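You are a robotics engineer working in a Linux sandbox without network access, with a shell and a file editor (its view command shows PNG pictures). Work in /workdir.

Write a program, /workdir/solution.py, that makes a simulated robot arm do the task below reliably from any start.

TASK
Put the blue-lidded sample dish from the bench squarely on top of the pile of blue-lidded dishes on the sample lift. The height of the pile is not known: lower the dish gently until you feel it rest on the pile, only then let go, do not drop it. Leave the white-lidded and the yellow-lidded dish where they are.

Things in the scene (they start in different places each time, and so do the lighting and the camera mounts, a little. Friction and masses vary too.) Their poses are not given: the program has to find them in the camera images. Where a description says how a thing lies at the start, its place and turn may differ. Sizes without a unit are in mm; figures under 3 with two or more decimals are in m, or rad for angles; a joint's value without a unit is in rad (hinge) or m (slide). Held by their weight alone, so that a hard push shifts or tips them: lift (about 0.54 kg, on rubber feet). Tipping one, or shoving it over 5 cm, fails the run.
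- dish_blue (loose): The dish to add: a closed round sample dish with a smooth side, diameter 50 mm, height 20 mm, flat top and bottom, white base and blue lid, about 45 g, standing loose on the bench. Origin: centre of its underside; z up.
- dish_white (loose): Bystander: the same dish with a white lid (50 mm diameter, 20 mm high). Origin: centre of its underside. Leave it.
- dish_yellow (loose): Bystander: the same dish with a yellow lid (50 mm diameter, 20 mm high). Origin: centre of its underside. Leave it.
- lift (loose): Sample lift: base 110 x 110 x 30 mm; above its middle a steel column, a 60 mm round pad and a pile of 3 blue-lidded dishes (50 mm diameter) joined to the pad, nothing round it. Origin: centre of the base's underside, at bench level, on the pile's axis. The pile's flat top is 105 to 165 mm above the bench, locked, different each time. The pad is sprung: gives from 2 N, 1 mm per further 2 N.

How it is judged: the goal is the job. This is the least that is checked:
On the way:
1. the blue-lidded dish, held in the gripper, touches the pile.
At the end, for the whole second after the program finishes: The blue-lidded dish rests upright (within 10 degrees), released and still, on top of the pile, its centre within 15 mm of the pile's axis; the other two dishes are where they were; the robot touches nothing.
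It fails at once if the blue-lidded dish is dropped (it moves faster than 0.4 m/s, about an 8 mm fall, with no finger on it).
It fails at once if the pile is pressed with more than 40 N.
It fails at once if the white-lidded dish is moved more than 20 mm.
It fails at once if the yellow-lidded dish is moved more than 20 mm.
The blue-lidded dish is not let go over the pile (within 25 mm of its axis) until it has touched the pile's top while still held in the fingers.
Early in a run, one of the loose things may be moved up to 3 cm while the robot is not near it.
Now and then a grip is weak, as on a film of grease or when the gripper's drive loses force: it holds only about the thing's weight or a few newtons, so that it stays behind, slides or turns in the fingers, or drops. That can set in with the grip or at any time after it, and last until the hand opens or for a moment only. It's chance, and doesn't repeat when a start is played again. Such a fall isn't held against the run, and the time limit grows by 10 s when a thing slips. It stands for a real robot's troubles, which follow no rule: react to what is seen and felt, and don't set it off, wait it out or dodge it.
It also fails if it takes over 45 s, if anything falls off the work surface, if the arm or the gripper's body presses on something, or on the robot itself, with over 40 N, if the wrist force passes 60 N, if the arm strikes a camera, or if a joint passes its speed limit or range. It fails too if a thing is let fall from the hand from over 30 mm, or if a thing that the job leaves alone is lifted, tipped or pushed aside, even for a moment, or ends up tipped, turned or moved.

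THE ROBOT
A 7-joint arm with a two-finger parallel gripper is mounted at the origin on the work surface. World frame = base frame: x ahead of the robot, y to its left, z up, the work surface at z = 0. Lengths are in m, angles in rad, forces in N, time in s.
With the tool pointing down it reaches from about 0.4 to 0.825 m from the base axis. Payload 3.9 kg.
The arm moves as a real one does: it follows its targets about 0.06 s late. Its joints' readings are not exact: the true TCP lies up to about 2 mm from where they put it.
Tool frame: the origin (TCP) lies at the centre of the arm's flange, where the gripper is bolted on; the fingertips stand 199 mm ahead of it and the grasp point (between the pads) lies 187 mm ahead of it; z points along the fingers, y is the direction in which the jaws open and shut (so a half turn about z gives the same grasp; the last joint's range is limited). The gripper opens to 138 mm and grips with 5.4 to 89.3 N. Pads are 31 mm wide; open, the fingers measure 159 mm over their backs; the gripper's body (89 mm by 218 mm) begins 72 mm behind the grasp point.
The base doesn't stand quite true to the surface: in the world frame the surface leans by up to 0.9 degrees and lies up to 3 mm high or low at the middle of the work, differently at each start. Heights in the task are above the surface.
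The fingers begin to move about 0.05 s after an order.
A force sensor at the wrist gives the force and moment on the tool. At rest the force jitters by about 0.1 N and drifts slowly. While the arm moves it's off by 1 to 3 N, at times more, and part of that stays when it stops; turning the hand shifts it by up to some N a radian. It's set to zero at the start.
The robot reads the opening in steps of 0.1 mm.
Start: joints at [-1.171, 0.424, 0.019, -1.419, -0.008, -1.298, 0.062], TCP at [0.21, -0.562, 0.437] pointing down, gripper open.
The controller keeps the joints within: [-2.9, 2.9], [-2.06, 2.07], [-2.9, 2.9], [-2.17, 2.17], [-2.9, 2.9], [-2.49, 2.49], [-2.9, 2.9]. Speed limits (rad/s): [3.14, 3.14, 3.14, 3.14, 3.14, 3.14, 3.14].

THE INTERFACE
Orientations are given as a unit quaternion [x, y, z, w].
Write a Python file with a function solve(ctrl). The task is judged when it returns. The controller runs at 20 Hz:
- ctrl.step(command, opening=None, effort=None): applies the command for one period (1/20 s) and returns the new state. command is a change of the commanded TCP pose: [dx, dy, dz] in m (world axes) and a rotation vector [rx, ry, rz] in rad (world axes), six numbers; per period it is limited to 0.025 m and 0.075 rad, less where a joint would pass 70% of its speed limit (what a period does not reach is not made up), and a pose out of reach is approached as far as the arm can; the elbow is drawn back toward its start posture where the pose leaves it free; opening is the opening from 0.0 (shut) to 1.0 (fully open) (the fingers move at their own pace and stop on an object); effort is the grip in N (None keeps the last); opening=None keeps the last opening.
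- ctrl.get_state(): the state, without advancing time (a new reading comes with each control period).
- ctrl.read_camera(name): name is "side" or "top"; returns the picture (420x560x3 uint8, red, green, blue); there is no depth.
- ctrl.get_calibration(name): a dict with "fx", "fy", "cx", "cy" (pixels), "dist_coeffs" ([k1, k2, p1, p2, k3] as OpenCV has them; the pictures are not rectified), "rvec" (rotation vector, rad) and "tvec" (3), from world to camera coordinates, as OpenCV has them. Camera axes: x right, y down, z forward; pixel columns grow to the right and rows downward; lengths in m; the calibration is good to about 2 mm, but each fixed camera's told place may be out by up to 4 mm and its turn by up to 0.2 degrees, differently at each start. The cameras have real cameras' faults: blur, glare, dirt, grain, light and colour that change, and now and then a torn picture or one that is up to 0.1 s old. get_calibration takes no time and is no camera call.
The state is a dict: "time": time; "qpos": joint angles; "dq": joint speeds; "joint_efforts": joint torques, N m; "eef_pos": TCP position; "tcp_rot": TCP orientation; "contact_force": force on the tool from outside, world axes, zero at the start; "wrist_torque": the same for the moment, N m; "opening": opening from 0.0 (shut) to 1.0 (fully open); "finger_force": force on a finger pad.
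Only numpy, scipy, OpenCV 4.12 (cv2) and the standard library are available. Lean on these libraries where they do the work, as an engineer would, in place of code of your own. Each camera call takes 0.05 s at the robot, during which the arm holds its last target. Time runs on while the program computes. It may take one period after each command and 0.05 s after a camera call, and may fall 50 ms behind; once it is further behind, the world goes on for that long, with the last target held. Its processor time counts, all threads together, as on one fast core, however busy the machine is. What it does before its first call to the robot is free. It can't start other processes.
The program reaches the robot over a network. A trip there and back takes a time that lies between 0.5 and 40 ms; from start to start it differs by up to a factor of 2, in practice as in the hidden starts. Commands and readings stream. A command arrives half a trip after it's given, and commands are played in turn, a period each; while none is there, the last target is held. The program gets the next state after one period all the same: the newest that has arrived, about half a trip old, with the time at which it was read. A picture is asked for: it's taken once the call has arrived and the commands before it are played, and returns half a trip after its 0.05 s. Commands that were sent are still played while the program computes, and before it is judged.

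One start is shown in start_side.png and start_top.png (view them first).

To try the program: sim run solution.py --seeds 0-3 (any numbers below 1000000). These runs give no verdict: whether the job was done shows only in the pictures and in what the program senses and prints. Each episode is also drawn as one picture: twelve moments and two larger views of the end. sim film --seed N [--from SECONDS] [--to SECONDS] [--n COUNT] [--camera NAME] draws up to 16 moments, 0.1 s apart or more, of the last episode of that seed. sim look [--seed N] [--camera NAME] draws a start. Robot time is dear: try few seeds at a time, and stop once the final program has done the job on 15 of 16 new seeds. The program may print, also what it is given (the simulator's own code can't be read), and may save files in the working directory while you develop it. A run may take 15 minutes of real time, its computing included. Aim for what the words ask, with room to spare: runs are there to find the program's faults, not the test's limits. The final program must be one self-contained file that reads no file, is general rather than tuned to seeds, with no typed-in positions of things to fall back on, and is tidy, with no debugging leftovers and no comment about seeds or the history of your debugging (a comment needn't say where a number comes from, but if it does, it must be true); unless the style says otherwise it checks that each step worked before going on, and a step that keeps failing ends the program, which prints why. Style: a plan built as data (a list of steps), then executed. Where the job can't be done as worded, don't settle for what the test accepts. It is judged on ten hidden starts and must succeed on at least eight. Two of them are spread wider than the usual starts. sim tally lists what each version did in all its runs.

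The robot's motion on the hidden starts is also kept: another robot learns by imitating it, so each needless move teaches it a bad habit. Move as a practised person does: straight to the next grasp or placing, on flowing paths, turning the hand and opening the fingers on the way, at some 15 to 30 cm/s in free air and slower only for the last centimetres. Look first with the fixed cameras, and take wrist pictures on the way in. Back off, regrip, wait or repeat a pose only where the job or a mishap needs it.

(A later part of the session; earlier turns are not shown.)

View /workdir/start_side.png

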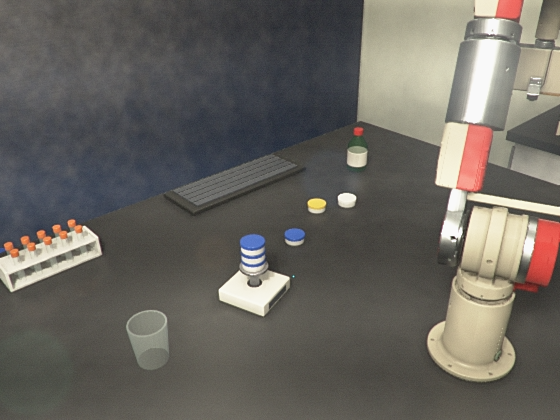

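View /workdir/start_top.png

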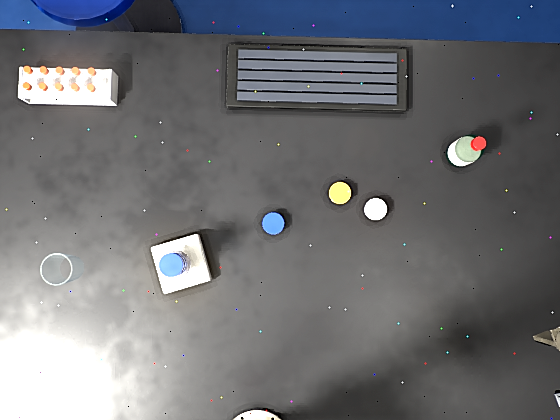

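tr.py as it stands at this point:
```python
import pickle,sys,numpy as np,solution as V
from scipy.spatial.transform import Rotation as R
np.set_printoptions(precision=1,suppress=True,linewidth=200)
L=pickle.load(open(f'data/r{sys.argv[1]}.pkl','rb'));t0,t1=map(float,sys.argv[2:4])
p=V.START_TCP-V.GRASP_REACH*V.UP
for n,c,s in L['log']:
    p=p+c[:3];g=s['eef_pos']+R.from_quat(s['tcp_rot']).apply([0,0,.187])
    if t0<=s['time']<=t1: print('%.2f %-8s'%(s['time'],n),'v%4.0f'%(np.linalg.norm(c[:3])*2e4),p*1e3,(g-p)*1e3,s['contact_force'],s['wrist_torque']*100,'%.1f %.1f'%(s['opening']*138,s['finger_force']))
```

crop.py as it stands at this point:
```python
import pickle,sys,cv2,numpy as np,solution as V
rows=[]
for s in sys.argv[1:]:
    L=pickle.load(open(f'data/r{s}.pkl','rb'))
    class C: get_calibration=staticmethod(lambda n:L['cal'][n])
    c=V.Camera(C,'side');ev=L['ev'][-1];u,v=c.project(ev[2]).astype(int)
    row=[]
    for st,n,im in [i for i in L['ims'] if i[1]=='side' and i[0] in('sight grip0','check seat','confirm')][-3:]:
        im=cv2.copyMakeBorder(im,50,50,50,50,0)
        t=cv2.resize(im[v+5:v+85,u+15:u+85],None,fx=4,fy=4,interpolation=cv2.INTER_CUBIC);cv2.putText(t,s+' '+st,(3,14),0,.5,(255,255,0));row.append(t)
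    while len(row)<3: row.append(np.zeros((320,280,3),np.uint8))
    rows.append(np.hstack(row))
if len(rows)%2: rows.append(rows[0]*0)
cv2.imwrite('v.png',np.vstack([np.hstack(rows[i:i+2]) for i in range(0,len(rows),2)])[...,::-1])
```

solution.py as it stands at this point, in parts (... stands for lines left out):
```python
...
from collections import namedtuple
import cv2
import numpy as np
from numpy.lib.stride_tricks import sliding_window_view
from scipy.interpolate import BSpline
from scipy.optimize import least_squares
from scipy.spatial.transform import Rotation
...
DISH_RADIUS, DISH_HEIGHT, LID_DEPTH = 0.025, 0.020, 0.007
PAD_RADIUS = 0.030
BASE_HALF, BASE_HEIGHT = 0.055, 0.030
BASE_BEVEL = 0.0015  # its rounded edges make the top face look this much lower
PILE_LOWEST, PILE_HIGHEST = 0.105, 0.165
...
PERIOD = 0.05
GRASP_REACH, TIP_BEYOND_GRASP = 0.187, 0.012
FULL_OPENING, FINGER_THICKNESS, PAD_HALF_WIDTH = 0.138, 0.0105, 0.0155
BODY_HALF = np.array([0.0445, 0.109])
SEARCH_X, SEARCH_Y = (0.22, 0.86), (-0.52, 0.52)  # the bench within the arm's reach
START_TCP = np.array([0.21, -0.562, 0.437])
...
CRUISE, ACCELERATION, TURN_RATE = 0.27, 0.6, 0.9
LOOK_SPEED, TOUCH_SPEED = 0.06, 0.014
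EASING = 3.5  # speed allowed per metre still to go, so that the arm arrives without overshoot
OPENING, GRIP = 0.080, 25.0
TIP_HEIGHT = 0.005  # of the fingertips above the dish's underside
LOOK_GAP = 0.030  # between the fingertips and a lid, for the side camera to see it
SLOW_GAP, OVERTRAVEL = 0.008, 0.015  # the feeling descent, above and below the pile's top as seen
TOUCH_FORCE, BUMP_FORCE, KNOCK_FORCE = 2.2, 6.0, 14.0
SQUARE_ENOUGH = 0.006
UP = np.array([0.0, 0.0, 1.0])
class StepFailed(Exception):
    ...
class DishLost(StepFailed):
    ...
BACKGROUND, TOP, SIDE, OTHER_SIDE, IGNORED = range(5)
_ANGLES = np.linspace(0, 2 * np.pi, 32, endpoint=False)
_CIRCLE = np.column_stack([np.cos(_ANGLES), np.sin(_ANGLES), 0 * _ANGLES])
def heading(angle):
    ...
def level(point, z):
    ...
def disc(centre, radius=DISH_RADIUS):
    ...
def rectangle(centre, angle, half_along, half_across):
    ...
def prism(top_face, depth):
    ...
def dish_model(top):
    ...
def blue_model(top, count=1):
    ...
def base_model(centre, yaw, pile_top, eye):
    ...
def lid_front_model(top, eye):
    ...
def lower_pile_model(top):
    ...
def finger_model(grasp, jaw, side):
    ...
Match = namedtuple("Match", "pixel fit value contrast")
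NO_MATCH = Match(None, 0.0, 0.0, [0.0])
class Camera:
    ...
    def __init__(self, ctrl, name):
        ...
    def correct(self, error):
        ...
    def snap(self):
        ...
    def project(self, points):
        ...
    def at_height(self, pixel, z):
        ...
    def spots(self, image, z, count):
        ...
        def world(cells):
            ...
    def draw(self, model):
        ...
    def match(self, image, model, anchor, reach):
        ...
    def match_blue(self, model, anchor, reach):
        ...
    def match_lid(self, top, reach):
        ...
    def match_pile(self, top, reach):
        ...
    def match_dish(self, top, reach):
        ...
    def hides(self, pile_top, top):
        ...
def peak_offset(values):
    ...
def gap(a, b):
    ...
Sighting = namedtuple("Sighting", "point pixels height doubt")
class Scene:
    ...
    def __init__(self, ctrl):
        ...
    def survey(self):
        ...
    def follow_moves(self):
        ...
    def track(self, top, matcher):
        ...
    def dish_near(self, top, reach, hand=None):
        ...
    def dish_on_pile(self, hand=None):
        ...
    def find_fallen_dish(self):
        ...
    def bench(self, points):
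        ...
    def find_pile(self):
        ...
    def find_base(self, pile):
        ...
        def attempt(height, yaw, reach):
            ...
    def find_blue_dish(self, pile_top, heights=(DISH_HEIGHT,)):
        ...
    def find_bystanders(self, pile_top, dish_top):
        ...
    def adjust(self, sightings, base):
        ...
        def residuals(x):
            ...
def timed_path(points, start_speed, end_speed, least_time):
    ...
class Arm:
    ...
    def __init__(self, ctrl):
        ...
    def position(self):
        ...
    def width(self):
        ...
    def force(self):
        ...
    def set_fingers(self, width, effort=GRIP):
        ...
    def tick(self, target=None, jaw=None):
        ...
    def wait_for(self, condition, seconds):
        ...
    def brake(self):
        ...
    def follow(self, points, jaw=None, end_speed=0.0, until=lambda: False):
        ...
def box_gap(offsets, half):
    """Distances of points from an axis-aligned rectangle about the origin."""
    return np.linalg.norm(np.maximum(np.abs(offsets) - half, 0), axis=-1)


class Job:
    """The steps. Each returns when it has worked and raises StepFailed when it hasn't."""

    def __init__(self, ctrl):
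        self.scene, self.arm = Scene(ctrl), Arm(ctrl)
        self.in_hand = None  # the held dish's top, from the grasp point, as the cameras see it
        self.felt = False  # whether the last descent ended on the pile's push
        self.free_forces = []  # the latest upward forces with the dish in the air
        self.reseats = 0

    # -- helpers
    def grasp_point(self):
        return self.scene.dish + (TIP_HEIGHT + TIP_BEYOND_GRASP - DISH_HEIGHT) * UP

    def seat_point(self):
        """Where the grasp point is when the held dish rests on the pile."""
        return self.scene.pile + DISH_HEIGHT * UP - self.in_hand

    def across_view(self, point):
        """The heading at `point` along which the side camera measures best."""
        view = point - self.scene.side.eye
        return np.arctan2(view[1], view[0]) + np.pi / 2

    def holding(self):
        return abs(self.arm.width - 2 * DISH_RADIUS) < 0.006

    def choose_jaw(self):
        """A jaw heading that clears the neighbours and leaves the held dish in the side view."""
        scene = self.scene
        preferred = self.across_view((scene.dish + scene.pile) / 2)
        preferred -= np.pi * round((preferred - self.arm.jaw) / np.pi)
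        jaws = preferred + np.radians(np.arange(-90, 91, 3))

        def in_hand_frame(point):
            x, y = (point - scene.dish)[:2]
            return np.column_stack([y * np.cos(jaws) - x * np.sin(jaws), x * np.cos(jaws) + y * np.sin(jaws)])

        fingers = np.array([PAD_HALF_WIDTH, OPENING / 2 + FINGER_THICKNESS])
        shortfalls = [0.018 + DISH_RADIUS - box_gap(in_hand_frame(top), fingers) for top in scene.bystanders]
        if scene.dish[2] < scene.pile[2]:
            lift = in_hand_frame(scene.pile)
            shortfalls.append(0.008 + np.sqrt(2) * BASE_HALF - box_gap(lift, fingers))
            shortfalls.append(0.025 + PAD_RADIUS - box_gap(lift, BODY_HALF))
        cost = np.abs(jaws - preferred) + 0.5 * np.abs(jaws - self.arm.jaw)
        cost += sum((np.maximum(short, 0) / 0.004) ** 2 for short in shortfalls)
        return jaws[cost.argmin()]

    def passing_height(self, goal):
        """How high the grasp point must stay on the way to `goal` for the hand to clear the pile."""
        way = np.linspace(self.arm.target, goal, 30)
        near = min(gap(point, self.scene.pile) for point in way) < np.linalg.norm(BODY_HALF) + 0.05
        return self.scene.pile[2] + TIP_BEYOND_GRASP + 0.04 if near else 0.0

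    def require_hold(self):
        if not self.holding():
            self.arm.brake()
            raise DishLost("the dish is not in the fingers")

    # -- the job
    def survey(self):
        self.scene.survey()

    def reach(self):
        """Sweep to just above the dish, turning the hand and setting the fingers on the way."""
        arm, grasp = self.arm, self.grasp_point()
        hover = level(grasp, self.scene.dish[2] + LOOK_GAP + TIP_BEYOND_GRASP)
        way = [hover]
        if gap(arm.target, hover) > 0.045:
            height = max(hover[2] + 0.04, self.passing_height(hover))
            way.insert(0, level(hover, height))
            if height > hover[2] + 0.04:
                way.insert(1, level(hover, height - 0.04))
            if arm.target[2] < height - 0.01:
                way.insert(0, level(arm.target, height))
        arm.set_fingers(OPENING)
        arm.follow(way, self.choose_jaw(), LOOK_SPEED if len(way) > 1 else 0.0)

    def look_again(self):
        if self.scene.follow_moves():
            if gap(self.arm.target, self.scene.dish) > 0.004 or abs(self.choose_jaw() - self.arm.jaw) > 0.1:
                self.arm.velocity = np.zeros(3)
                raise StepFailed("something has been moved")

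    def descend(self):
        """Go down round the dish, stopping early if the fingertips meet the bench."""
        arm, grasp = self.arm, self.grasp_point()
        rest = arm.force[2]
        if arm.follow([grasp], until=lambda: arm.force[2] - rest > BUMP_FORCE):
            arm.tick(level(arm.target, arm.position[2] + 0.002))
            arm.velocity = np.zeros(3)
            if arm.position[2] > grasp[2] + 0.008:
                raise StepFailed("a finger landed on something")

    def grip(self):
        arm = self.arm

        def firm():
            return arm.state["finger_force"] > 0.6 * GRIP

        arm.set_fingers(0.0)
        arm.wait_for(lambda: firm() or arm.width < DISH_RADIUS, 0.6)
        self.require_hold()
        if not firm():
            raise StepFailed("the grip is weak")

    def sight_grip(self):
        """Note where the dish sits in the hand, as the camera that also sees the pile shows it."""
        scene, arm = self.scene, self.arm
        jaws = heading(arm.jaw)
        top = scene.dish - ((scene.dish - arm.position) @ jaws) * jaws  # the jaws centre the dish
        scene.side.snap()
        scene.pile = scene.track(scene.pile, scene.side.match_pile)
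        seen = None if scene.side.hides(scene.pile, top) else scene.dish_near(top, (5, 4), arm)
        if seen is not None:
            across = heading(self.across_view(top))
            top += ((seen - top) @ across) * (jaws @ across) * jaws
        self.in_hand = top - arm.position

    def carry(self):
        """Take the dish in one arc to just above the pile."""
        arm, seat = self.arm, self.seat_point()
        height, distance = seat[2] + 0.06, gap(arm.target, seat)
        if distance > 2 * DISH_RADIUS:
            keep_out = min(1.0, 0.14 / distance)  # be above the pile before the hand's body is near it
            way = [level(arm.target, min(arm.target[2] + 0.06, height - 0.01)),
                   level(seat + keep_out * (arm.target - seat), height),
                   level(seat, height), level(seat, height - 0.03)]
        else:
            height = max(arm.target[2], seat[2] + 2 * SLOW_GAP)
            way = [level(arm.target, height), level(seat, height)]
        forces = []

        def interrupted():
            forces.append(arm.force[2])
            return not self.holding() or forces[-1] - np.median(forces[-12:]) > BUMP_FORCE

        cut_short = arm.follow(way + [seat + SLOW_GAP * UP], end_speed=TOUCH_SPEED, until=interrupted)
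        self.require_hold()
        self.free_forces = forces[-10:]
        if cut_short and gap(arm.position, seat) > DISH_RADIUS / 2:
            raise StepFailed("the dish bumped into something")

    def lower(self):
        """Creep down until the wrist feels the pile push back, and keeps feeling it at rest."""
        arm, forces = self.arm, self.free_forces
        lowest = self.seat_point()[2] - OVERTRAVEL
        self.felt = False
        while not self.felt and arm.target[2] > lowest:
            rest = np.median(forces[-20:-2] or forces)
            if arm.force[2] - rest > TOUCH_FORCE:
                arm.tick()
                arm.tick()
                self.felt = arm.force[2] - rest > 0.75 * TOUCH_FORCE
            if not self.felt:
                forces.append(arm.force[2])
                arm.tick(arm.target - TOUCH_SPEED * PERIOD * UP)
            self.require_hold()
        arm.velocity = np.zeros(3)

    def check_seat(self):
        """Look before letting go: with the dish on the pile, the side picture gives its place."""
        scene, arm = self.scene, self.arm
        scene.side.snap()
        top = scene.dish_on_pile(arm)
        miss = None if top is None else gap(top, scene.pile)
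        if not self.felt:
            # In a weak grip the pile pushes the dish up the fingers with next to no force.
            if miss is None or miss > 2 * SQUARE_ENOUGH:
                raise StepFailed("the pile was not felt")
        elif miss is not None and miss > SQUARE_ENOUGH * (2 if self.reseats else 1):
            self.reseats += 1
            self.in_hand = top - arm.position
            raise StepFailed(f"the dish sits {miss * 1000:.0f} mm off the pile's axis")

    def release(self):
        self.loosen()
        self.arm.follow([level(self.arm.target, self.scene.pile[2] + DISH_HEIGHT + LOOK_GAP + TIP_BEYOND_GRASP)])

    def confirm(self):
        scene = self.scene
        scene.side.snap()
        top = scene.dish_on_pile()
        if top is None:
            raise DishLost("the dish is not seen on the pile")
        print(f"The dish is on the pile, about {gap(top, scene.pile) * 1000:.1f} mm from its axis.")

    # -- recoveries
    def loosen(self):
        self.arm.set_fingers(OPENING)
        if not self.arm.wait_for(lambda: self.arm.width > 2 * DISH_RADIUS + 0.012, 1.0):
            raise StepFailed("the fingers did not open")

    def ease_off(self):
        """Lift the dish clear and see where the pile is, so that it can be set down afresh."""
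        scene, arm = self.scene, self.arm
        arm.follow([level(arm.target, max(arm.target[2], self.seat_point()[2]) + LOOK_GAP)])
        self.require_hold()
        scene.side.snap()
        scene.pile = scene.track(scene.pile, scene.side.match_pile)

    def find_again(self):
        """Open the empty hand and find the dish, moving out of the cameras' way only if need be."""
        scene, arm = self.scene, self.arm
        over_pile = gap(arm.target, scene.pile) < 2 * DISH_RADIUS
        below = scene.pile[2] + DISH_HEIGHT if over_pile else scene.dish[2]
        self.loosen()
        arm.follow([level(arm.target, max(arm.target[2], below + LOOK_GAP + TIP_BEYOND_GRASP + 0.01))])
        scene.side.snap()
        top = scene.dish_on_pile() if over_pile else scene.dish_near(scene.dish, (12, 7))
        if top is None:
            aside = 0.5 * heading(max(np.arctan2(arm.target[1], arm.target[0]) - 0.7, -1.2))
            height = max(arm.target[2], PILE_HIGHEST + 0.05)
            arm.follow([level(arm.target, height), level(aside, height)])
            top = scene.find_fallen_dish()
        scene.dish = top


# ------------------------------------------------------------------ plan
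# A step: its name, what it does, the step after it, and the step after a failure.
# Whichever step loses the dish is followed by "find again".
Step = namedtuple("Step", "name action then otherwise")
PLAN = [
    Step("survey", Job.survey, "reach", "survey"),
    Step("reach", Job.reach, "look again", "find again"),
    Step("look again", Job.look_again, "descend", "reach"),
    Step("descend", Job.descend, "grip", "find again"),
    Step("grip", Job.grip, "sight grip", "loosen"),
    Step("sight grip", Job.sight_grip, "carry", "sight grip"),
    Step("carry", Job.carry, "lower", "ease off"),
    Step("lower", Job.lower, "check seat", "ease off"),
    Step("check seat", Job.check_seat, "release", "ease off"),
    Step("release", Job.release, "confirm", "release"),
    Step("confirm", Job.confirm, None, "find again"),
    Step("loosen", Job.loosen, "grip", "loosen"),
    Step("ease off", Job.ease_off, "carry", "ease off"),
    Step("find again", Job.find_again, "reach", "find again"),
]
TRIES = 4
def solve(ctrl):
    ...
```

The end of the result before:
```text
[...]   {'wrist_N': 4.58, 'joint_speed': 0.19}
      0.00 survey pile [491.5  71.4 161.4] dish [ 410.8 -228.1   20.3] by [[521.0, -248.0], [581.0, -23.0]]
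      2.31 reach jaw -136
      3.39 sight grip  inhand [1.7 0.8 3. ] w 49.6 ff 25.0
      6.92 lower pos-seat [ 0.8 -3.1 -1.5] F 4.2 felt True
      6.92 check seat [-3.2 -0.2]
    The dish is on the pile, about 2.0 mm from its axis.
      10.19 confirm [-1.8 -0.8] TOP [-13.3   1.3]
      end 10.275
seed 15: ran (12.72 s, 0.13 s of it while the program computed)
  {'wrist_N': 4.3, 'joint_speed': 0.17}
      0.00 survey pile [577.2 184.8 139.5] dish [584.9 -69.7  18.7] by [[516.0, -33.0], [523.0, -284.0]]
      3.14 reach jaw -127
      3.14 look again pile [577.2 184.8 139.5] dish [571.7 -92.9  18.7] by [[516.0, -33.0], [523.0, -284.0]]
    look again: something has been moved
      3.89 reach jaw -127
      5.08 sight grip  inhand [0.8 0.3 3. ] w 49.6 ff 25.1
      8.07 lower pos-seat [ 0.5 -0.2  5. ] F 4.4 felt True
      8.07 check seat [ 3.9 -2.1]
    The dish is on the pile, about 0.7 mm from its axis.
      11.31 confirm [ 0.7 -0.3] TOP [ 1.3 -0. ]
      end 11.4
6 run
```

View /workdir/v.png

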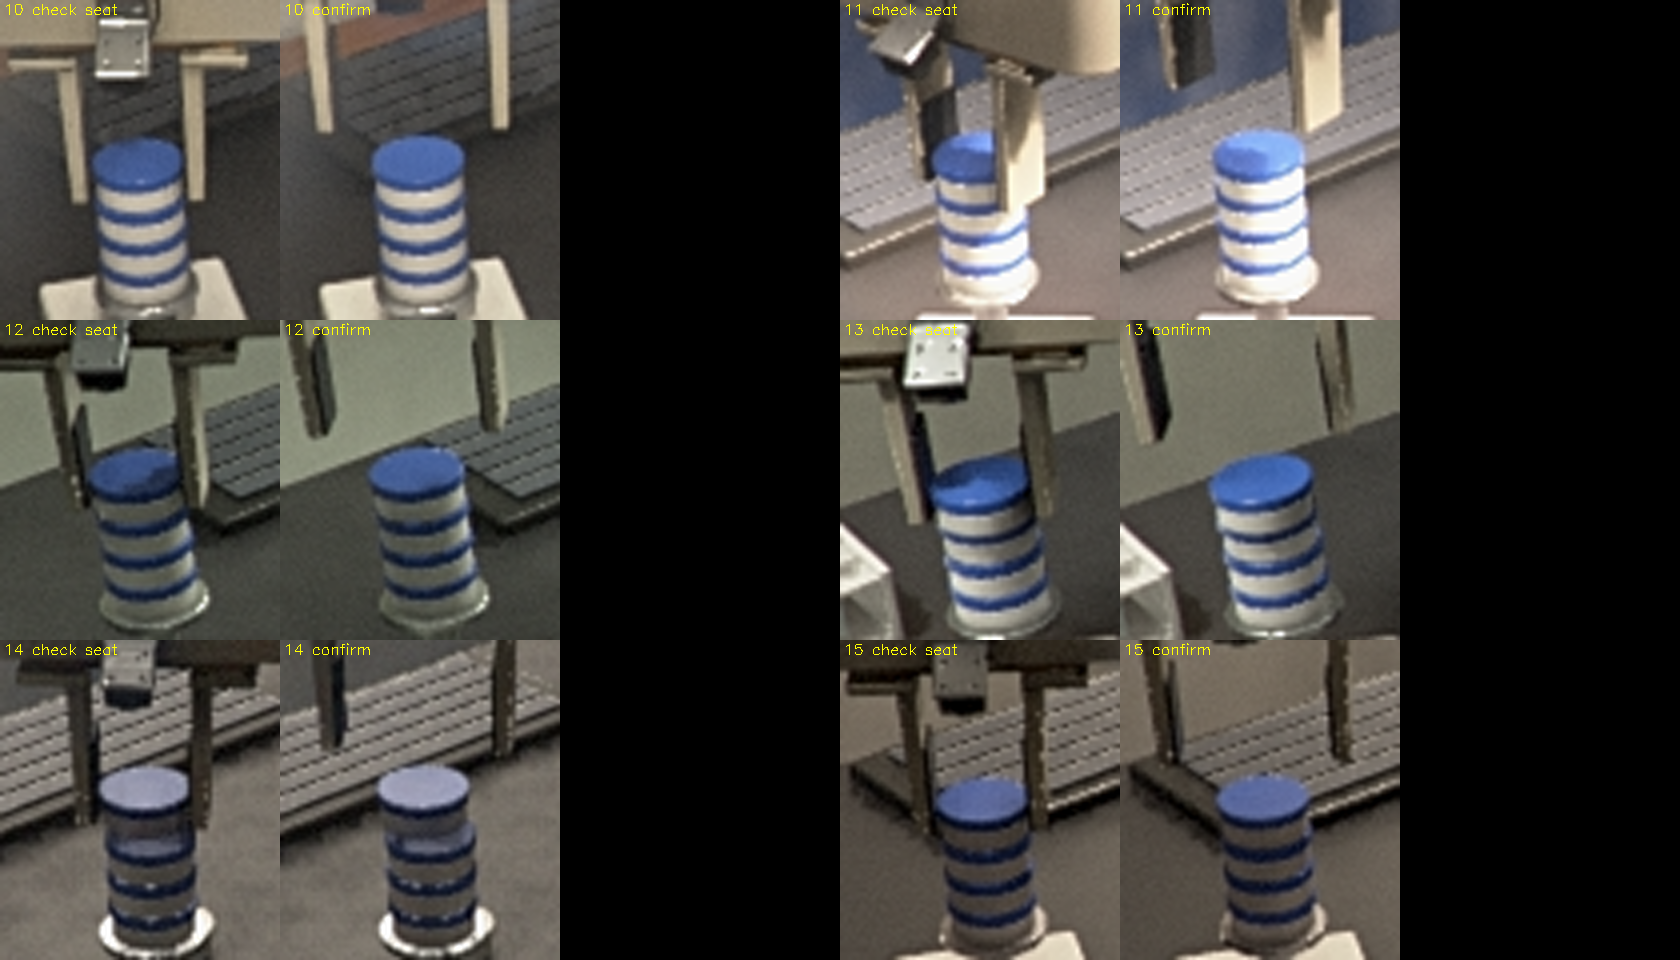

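```bash
cd /workdir; cat > z.py <<'E'
import pickle,sys,cv2,numpy as np,solution as V
rows=[]
for s in sys.argv[1:]:
    L=pickle.load(open(f'data/r{s}.pkl','rb'))
    class C: get_calibration=staticmethod(lambda n:L['cal'][n])
    row=[]
    for st,n,im in [i for i in L['ims'] if i[0] in('survey','sight grip','confirm','truth')][:5]:
        c=V.Camera(C,n);u,v=c.project(L['ev'][0][2]).astype(int)
        t=cv2.resize(im[v-25:v+45,u-30:u+30],None,fx=6,fy=6,interpolation=cv2.INTER_CUBIC);cv2.putText(t,s+' '+st,(3,14),0,.5,(255,255,0));row.append(t)
    rows.append(np.hstack(row))
cv2.imwrite('v.png',np.vstack(rows)[...,::-1])
E
python3 z.py 14 13 15; python3 tr.py 11 7.2 9; python3 tr.py 15 2.9 8.2
```

View /workdir/v.png

```text
7.21 carry    v  37 [570.6 112.3 184.2] [ 1.7 -4.1  4. ] [-0.2 -0.5 -0.8] [-0.9  0.6 -1. ] 49.7 13.1
7.26 carry    v  30 [570.6 112.3 182.7] [ 1.6 -4.5  3.4] [ 0.1 -0.4 -0.6] [-4.6 -1.4 -0.6] 49.7 13.1
7.31 carry    v  26 [570.6 112.3 181.4] [ 1.3 -3.6  2.8] [-0.4 -0.  -0.7] [ 3.3 -0.3 -0.1] 49.7 13.1
7.36 carry    v  22 [570.6 112.3 180.3] [ 1.1 -2.6  2.4] [-0.1  0.5 -1. ] [ 5.3 -1.1  0. ] 49.7 13.1
7.41 carry    v  18 [570.6 112.3 179.4] [ 0.9 -1.9  2.1] [-0.3  0.1 -0.7] [ 3.6 -0.7 -1.2] 49.7 13.1
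7.46 carry    v  16 [570.6 112.3 178.6] [ 0.7 -1.4  1.8] [-0.2 -0.1 -0.5] [2.9 0.2 0. ] 49.7 13.1
7.51 lower    v  14 [570.6 112.3 177.9] [ 0.6 -1.   1.6] [-0.3  0.3 -0.4] [ 2.6 -0.1  0.5] 49.7 13.1
7.56 lower    v  14 [570.6 112.3 177.2] [ 0.5 -0.6  1.5] [-0.2  0.  -0.3] [ 2.8 -0.2  0.6] 49.7 13.1
7.61 lower    v  14 [570.6 112.3 176.5] [ 0.4 -0.4  1.5] [-0.4  0.1 -0.5] [ 3.1 -0.2  0.3] 49.7 13.1
7.66 lower    v  14 [570.6 112.3 175.8] [ 0.3 -0.2  1.5] [-0.1  0.2 -0.1] [ 2.   0.8 -0. ] 49.7 13.1
7.71 lower    v  14 [570.6 112.3 175.1] [ 0.3 -0.   1.5] [-0.1  0.1 -0.3] [ 2.9 -0.8 -0.1] 49.7 13.1
7.76 lower    v  14 [570.6 112.3 174.4] [0.2 0.1 1.5] [-0.2 -0.  -0.1] [2.8 1.  0.4] 49.7 13.1
7.81 lower    v  14 [570.6 112.3 173.7] [0.2 0.1 1.5] [ 0.2 -0.  -0.2] [ 2.6 -0.2  0.8] 49.7 13.1
7.86 lower    v  14 [570.6 112.3 173. ] [0.2 0.1 1.4] [ 0.1 -0.1 -0.5] [ 2.5 -0.2 -0.1] 49.7 13.1
7.91 lower    v  14 [570.6 112.3 172.3] [0.2 0.1 1.4] [-0.2 -0.2 -0.5] [2.6 0.2 0.9] 49.7 13.1
7.96 lower    v  14 [570.6 112.3 171.6] [0.1 0.1 1.4] [-0.3  0.3 -0.5] [3.1 0.5 0.3] 49.7 13.1
8.01 lower    v  14 [570.6 112.3 170.9] [0.1 0.1 1.4] [-0.2  0.1 -0.4] [2.4 0.3 0.2] 49.7 13.1
8.06 lower    v  14 [570.6 112.3 170.2] [0.1 0.1 1.4] [-0.1 -0.1 -0.3] [ 2.7 -0.4 -0.6] 49.7 13.1
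8.11 lower    v  14 [570.6 112.3 169.5] [0.1 0.1 1.4] [-0.   0.2 -0.4] [2.3 0.5 0.1] 49.7 13.1
8.16 lower    v  14 [570.6 112.3 168.8] [0.1 0.  1.4] [ 0.3  0.  -0.4] [2.6 1.1 0.2] 49.7 13.1
8.21 lower    v  14 [570.6 112.3 168.1] [0.1 0.  1.4] [-0.2  0.   0.8] [3.  1.3 0.1] 49.7 13.1
8.26 lower    v  14 [570.6 112.3 167.4] [ 0.1 -0.   1.8] [-0.3  0.   1.7] [4.2 3.1 1.1] 49.7 13.1
8.31 lower    v  14 [570.6 112.3 166.7] [ 0.2 -0.   1.9] [ 0.  -0.   1.7] [2.8 1.9 0.6] 49.7 13.1
8.36 lower    v  14 [570.6 112.3 166. ] [ 0.2 -0.1  1.8] [-0.3 -0.3  1.4] [3.  1.4 0.6] 49.9 13.1
8.41 lower    v  14 [570.6 112.3 165.3] [ 0.2 -0.1  1.7] [-0.3 -0.1  1.6] [2.1 1.9 0.5] 49.9 13.1
8.46 lower    v  14 [570.6 112.3 164.6] [ 0.2 -0.1  1.7] [-0.3 -0.   1.5] [ 1.5  0.4 -0.2] 49.9 13.1
8.51 lower    v  14 [570.6 112.3 163.9] [ 0.2 -0.1  1.6] [-0.1 -0.   1.2] [2.5 0.1 1.2] 49.9 13.1
8.56 lower    v  14 [570.6 112.3 163.2] [ 0.2 -0.1  1.6] [-0.3 -0.1  1.4] [ 2.   0.1 -0. ] 49.9 13.1
8.61 lower    v  14 [570.6 112.3 162.5] [ 0.2 -0.1  1.5] [-0.4 -0.1  1.5] [ 2.8 -1.   2. ] 49.9 13.1
8.66 lower    v  14 [570.6 112.3 161.8] [ 0.2 -0.1  1.5] [-0.1  0.2  1.6] [ 1.7 -0.4  0.9] 49.9 13.1
8.71 lower    v  14 [570.6 112.3 161.1] [ 0.2 -0.   1.5] [-0.5  0.1  1.8] [ 2.4 -2.9 -0.3] 49.9 13.4
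8.76 lower    v  14 [570.6 112.3 160.4] [ 0.2 -0.   1.6] [-0.7  0.1  2.7] [2.5 0.9 0.1] 49.9 13.3
8.81 lower    v   0 [570.6 112.3 160.4] [ 0.4 -0.   1.1] [-0.6  0.   3.7] [ 2.9 -4.   0.2] 49.9 13.3
8.86 lower    v   0 [570.6 112.3 160.4] [0.8 0.  0.7] [-0.2 -0.1  3.8] [ 3.3 -5.8  0. ] 49.9 13.2
8.99 release  v   0 [570.6 112.3 160.4] [1.3 0.2 0.7] [ 0.3 -0.   3.7] [  4.3 -15.5   0.6] 49.9 13.1
2.94 reach    v 132 [578.2 -78.5  73.4] [-10.7  -5.3   9.1] [0.5 1.  0.4] [10.7 -7.2 -0.9] 80.0 0.0
2.99 reach    v 111 [580.9 -74.9  70.1] [-8.3 -3.1  8.4] [ 1.4  1.  -0. ] [  9.3 -13.3  -0.4] 80.0 0.0
3.04 reach    v  93 [583.  -72.2  67. ] [-6.1 -1.1  7.9] [0.7 0.4 0.3] [  8.4 -12.6  -0.4] 80.0 0.0
3.09 reach    v  78 [584.4 -70.4  63.8] [-4.1  0.7  7.5] [1.  1.  0.2] [ 14.  -13.6   0.9] 80.0 0.0
3.14 reach    v  65 [584.9 -69.7  60.7] [-2.3  2.   7.1] [ 1.2  1.1 -0.2] [ 11.1 -13.5   0.2] 80.0 0.0
3.29 reach    v  16 [584.5 -70.4  60.7] [-1.   2.  -0.1] [ 0.2  0.2 -1.2] [ 5.7 -6.2  0. ] 80.0 0.0
3.34 reach    v  48 [583.3 -72.5  60.7] [0.1 3.  0.3] [-0.1  0.6  0.5] [ 5.3 -5.9  0.1] 80.0 0.0
3.39 reach    v  79 [581.4 -75.9  60.7] [2.6 5.1 0.3] [ 0.4  0.7 -0. ] [ 6.5 -8.6  0.9] 80.0 0.0
3.44 reach    v  78 [579.4 -79.3  60.7] [5.  6.5 0.3] [1.  1.4 0.5] [  9.5 -11.6   0.8] 80.0 0.0
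3.49 reach    v  65 [577.8 -82.1  60.7] [6.2 6.5 0.3] [ 0.4  1.2 -0.3] [ 9.4 -7.  -0.4] 80.0 0.0
3.54 reach    v  54 [576.5 -84.5  60.7] [7.  4.9 0.1] [ 0.9  0.1 -0.4] [  0.7 -19.3   0.2] 80.0 0.0
3.59 reach    v  45 [575.4 -86.5  60.7] [ 6.2  3.3 -0.5] [0.1 0.5 0.3] [  0.4 -11.1   0.3] 80.0 0.0
3.64 reach    v  38 [574.4 -88.1  60.7] [ 4.5  2.2 -1.6] [-0.2  0.3 -0.5] [ 1.3 -6.1  1.2] 80.0 0.0
3.69 reach    v  31 [573.7 -89.5  60.7] [ 2.9  1.2 -2. ] [-0.6  0.6 -0.2] [ 1.5 -6.7 -0.7] 80.0 0.0
3.74 reach    v  26 [573.  -90.6  60.7] [ 1.8  0.3 -1.8] [-0.4  0.2  0.4] [ 1.  -5.6 -0.1] 80.0 0.0
3.79 reach    v  22 [572.5 -91.6  60.7] [ 1.3 -0.2 -1.4] [ 0.1 -0.  -0.2] [ 1.  -7.5  0.3] 80.0 0.0
3.84 reach    v  18 [572.  -92.4  60.7] [ 1.1 -0.4 -1.1] [ 0.3  0.3 -0.3] [ 4.3 -8.2  0.5] 80.0 0.0
3.89 reach    v  12 [571.7 -92.9  60.7] [ 0.9 -0.6 -0.7] [0.4 0.4 0.1] [ 1.8 -6.3  0.2] 80.0 0.0
4.03 descend  v  15 [571.7 -92.9  59.9] [ 0.1 -1.   0.7] [0.3 0.3 0.2] [ 2.3 -8.1 -0.5] 80.0 0.0
4.08 descend  v  45 [571.7 -92.9  57.7] [ 0.3 -0.6  3. ] [0.2 0.3 0.2] [ 2.5 -9.5  0.3] 80.0 0.0
4.13 descend  v  76 [571.7 -92.9  53.9] [ 0.6 -0.1  6.6] [ 0.2  0.1 -0. ] [ 3.3 -8.4 -0.5] 80.0 0.0
4.18 descend  v 106 [571.7 -92.9  48.5] [ 1.3  0.4 11.5] [0.  0.2 0.5] [ 3.  -6.8 -1.4] 80.0 0.0
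4.23 descend  v 118 [571.7 -92.9  42.6] [ 2.1  0.8 15.4] [0.4 1.1 2.2] [ 7.8 -9.3  0.1] 80.0 0.0
4.28 descend  v 100 [571.7 -92.9  37.6] [ 2.8  0.5 14.9] [0.3 0.2 0.9] [  4.8 -10.   -1.3] 80.0 0.0
4.33 descend  v  84 [571.7 -92.9  33.4] [ 2.5  0.4 12.6] [ 1.1 -0.2 -0.2] [ 2.9 -8.9 -0.7] 80.0 0.0
4.38 descend  v  70 [571.7 -92.9  29.9] [ 1.4  0.4 10.3] [ 0.4  0.5 -0.3] [ 2.4 -8.7  0.2] 80.0 0.0
4.43 descend  v  59 [571.7 -92.9  27. ] [0.5 0.4 8.4] [ 0.3 -0.4  0. ] [ 4.2 -6.5 -0.8] 80.0 0.0
4.48 descend  v  49 [571.7 -92.9  24.5] [0.2 0.3 6.8] [ 0.3 -0.   0.1] [ 4.7 -5.5 -1. ] 80.0 0.0
4.53 descend  v  41 [571.7 -92.9  22.5] [0.2 0.2 5.6] [ 0.5  0.1 -0.4] [ 4.4 -9.5  0.5] 80.0 0.0
4.58 descend  v  35 [571.7 -92.9  20.7] [0.3 0.1 4.6] [ 0.3  0.1 -0.3] [ 3.5 -9.9 -0.2] 80.0 0.0
4.63 descend  v  29 [571.7 -92.9  19.3] [0.2 0.1 3.8] [ 0.7  0.2 -0.1] [ 4.7 -8.9 -0.5] 80.0 0.0
4.68 descend  v  24 [571.7 -92.9  18. ] [0.2 0.  3.1] [0.5 0.3 0.1] [ 3.3 -7.5 -1. ] 80.0 0.0
4.73 descend  v  20 [571.7 -92.9  17. ] [0.2 0.  2.6] [ 1.   0.4 -0.2] [ 4.2 -8.5 -0.4] 80.0 0.0
4.78 descend  v  17 [571.7 -92.9  16.2] [0.2 0.  2.2] [ 0.8  0.4 -0.1] [ 3.1 -7.4  0.4] 80.0 0.0
4.83 descend  v   9 [571.7 -92.9  15.7] [ 0.2 -0.   1.6] [ 0.6  0.3 -0.2] [ 3.8 -8.4  1.3] 80.0 0.0
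4.88 grip     v   0 [571.7 -92.9  15.7] [ 0.2 -0.   0.7] [ 1.   0.3 -0. ] [ 2.6 -8.   0.9] 80.0 0.0
4.93 grip     v   0 [571.7 -92.9  15.7] [0.  0.  0.2] [ 0.9  0.2 -0.3] [ 4.1 -9.  -0.8] 79.6 0.0
4.98 grip     v   0 [571.7 -92.9  15.7] [-0.2  0.   0.1] [0.4 0.3 0. ] [ 3.6 -8.7 -0.3] 72.4 0.0
5.03 grip     v   0 [571.7 -92.9  15.7] [-0.3  0.   0.1] [0.7 0.2 0.3] [  2.5 -10.6   0.8] 61.2 0.0
5.08 grip     v   0 [571.7 -92.9  15.7] [-0.6  0.  -0. ] [0.2 0.5 2.1] [ 10.1 -15.8   0.4] 49.6 25.1
5.22 carry    v  31 [571.7 -92.9  17.2] [-0.6  0.  -1.6] [0.6 0.2 1.6] [ 1.7 -9.6  0.1] 49.6 25.0
5.28 carry    v  31 [571.7 -92.8  18.8] [-0.6 -0.  -3.1] [0.6 0.1 1.5] [-0.5 -8.8  0.6] 49.6 25.0
5.33 carry    v  72 [571.7 -92.7  22.4] [-0.6 -0.1 -6.7] [ 0.9 -0.1  0.9] [ -0.1 -17.6  -0.1] 49.7 14.0
5.38 carry    v 104 [571.7 -92.2  27.5] [ -2.   -0.3 -11.9] [ 2.  -0.3  0.2] [  2.6 -26.4  -0.9] 50.0 5.3
5.42 carry    v 132 [571.8 -91.3  34.1] [ -5.3  -0.4 -17.3] [-0.   0.1 -2.5] [ 5.3 -7.8 -1. ] 50.0 4.6
5.47 carry    v 162 [571.8 -89.7  42. ] [ -8.1  -1.4 -20.4] [-1.9  0.4 -1.2] [2.5 5.6 1.8] 49.9 4.6
5.53 carry    v 192 [571.8 -87.1  51.3] [ -7.3  -3.5 -22.2] [-0.8  0.2 -1.9] [1.6 2.  0.8] 49.3 25.0
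5.58 carry    v 221 [571.9 -83.4  61.7] [ -4.4  -6.5 -23.2] [ 0.5  0.5 -2.6] [ 0.8 -9.7  0.8] 49.3 25.0
5.62 carry    v 251 [572.  -78.3  73.1] [ -1.9 -10.2 -24.4] [ 1.5  0.1 -2. ] [  0.5 -21.   -0.1] 49.3 25.0
5.67 carry    v 267 [572.1 -72.   84.9] [ -2.3 -14.4 -25.3] [ 0.3 -0.5 -1.6] [ 1.2 -8.8 -1. ] 49.3 25.0
5.72 carry    v 268 [572.2 -65.   96.3] [ -3.1 -18.8 -25.3] [ 0.1 -1.3 -1.5] [-8.7 -5.6 -0.5] 49.3 25.0
5.78 carry    v 268 [572.3 -57.4 107.3] [ -3.3 -22.2 -24.2] [-0.1 -1.6 -0.2] [-10.2  -3.9  -0.3] 49.3 25.0
5.83 carry    v 268 [572.5 -49.2 117.9] [ -3.1 -23.2 -23.1] [-0.1 -1.8 -0.1] [-8.  -8.7 -1. ] 49.3 25.0
5.88 carry    v 268 [572.6 -40.6 128.2] [ -2.5 -22.3 -22.4] [ 0.8  0.4 -1.1] [ 4.1 -7.9 -0.1] 49.3 25.0
5.92 carry    v 268 [572.7 -31.7 138.2] [ -1.9 -21.8 -21.8] [ 0.6 -1.  -1.3] [-1.2 -9.7  0.8] 49.3 25.0
5.97 carry    v 268 [572.9 -22.4 147.8] [ -1.9 -21.2 -21.1] [ 0.5 -0.1 -0.9] [-1.2 -8.1  0.2] 49.3 25.0
6.03 carry    v 268 [573.1 -12.9 157.2] [ -1.8 -20.5 -20.5] [ 0.2  0.9 -0.5] [ 1.7 -9.  -1.2] 49.3 25.0
6.08 carry    v 268 [573.2  -2.9 166.1] [ -1.8 -20.2 -19.8] [ 0.4  2.5 -0.5] [20.  -7.9 -0.2] 49.3 25.0
6.12 carry    v 268 [573.4   7.4 174.7] [ -1.7 -21.9 -19. ] [-0.1  0.2 -0.2] [-0.3 -7.2  0.1] 49.3 25.0
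6.17 carry    v 268 [573.6  18.1 182.7] [ -1.8 -23.4 -18.1] [ 0.1 -0.4  0.6] [ 1.3 -8.2 -0.7] 49.3 25.0
6.22 carry    v 268 [573.8  29.3 190.1] [ -1.7 -24.6 -17.1] [ 0.8 -0.2  0.5] [ 0.2 -7.9  0.3] 49.3 25.0
6.28 carry    v 268 [573.9  40.8 196.8] [ -1.5 -25.5 -15.9] [ 1.1 -0.5  1. ] [ 1.7 -9.4 -1. ] 49.3 25.0
6.33 carry    v 268 [574.1  52.8 202.7] [ -1.5 -26.2 -14.6] [0.2 0.5 0.7] [-0.4 -8.5  0.2] 49.3 25.0
6.38 carry    v 268 [574.3  65.3 207.7] [ -1.4 -26.7 -13. ] [-0.5 -0.2  0.6] [ 3.1 -8.4 -0.8] 49.3 25.0
6.42 carry    v 268 [574.6  78.  211.7] [ -1.3 -27.1 -11.2] [ 0.9 -1.2  1. ] [ 1.2 -8.8  0. ] 49.3 25.0
6.47 carry    v 268 [574.8  91.1 214.5] [ -1.3 -27.4  -9.2] [ 1.1 -0.4 -0.7] [ 3.8 -8.4  0.1] 49.3 25.0
6.53 carry    v 268 [575.  104.4 216.1] [ -1.2 -27.8  -6.9] [ 1.2  0.5 -0.4] [ 3.1 -9.4 -1.3] 49.3 25.0
6.58 carry    v 268 [575.2 117.8 216.5] [ -1.2 -28.   -4. ] [-0.6  0.7 -0.6] [  4.5 -10.8  -0.4] 49.3 25.0
6.62 carry    v 268 [575.4 131.1 216.3] [ -1.2 -28.   -0.4] [ 0.3 -0.   0. ] [ 1.9 -7.4  0.3] 49.3 25.0
6.67 carry    v 252 [575.6 143.7 215.7] [ -0.9 -26.9   2.4] [ 0.6 -0.   1. ] [ 0.1 -7.7 -0.2] 49.3 25.0
6.72 carry    v 222 [575.8 154.8 214.7] [ -0.8 -23.8   3.5] [0.4 0.5 0.1] [  7.9 -11.8   0.3] 49.3 25.0
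6.78 carry    v 193 [576.  164.3 213.3] [ -1.2 -20.1   4.2] [-0.9  1.9 -0.6] [17.5 -6.7  0. ] 49.3 25.0
6.83 carry    v 163 [576.1 172.2 211.5] [ -1.2 -17.1   5.1] [ 0.4  2.1 -0.3] [14.3 -7.6 -0.4] 49.3 25.0
6.88 carry    v 133 [576.2 178.5 209.1] [ -1.1 -14.2   6.2] [ 0.5  1.4 -0.1] [ 14.1 -11.3  -0.8] 49.3 25.0
6.92 carry    v 104 [576.3 182.7 206. ] [ -1.4 -10.8   7.3] [ 0.6  1.4 -0.6] [ 13.1 -10.9   0.7] 49.3 25.0
6.97 carry    v  77 [576.3 184.4 202.6] [-1.5 -6.5  8. ] [-0.2  2.1  0. ] [16.4 -7.5 -0.7] 49.3 25.0
7.03 carry    v  86 [576.3 184.6 198.3] [-1.2 -2.2  8.9] [-0.6  1.6 -0.5] [15.7 -5.8 -1.5] 49.3 25.0
7.08 carry    v 112 [576.3 184.6 192.7] [-0.1  0.4 11.5] [-0.3  1.1 -0.4] [11.  -2.  -0.8] 49.3 25.0
7.12 carry    v 103 [576.3 184.6 187.6] [ 2.3  1.9 13.9] [0.9 0.6 1.3] [ 3.  -8.3 -0.7] 49.3 25.0
7.17 carry    v  86 [576.3 184.6 183.3] [ 4.   3.  13.3] [1.7 0.7 1. ] [ 12.1 -18.9  -0.1] 49.3 25.0
7.22 carry    v  72 [576.3 184.6 179.7] [ 2.7  2.6 10.5] [ 0.7  0.5 -1.1] [ 7.6 -4.4 -0.6] 49.3 25.0
7.28 carry    v  61 [576.3 184.6 176.6] [1.5 1.3 8.2] [ 0.1 -0.2 -0.8] [ 3.5 -6.2 -0.1] 49.3 25.0
7.33 carry    v  51 [576.3 184.6 174. ] [0.8 0.3 6.8] [ 0.2 -0.3 -0.9] [ 1.3 -5.2 -0.4] 49.3 25.0
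7.38 carry    v  43 [576.3 184.6 171.9] [ 0.6 -0.3  5.6] [ 0.4 -0.1 -0.6] [ 2.7 -7.7 -0.7] 49.3 25.0
7.42 carry    v  36 [576.3 184.6 170.1] [ 0.8 -0.5  4.7] [ 0.7  0.2 -1. ] [ 4.7 -7.7  0.3] 49.3 25.0
7.47 carry    v  30 [576.3 184.6 168.6] [ 0.7 -0.6  3.9] [ 0.4  0.4 -0.4] [ 5.1 -7.8  0. ] 49.3 25.0
7.53 carry    v  26 [576.3 184.6 167.3] [ 0.6 -0.5  3.3] [ 0.4  0.4 -0.5] [ 5.4 -8.  -0.7] 49.3 25.0
7.58 carry    v  21 [576.3 184.6 166.2] [ 0.5 -0.4  2.8] [ 0.2  0.3 -0.7] [ 5.  -8.1 -0.3] 49.3 25.0
7.62 carry    v  18 [576.3 184.6 165.3] [ 0.4 -0.3  2.4] [ 0.3 -0.  -0.5] [ 4.4 -8.8  1.4] 49.3 25.0
7.67 carry    v  16 [576.3 184.6 164.5] [ 0.4 -0.2  2.1] [ 0.1  0.1 -0.5] [ 3.4 -8.7 -0.8] 49.3 25.0
7.72 lower    v  14 [576.3 184.6 163.8] [ 0.3 -0.2  1.8] [ 0.4  0.1 -0.6] [ 3.5 -8.6 -0.2] 49.3 25.0
7.78 lower    v  14 [576.3 184.6 163.1] [ 0.3 -0.1  1.7] [ 0.3  0.1 -0.4] [ 4.4 -9.2  0.7] 49.3 25.0
7.83 lower    v  14 [576.3 184.6 162.4] [ 0.3 -0.1  1.7] [ 0.4  0.1 -0.4] [ 3.7 -8.8  0.4] 49.3 25.0
7.88 lower    v  14 [576.3 184.6 161.7] [ 0.2 -0.   1.7] [ 0.7 -0.  -0.4] [ 3.7 -9.3 -0.2] 49.3 25.0
7.92 lower    v  14 [576.3 184.6 161. ] [ 0.4 -0.2  1.9] [ 0.6 -0.2  1.5] [-1.4 -5.   1. ] 49.3 25.0
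7.97 lower    v  14 [576.3 184.6 160.3] [ 0.5 -0.2  2.2] [0.  0.1 2.3] [ 4.1 -4.2  1.4] 49.3 25.0
8.03 lower    v   0 [576.3 184.6 160.3] [ 0.5 -0.2  1.7] [0.2 0.3 3.4] [ 3.  -5.9  0.6] 49.3 25.0
8.07 lower    v   0 [576.3 184.6 160.3] [ 0.5 -0.2  1.2] [0.1 0.1 3.9] [ 1.1 -5.2  1.3] 49.3 25.0
```

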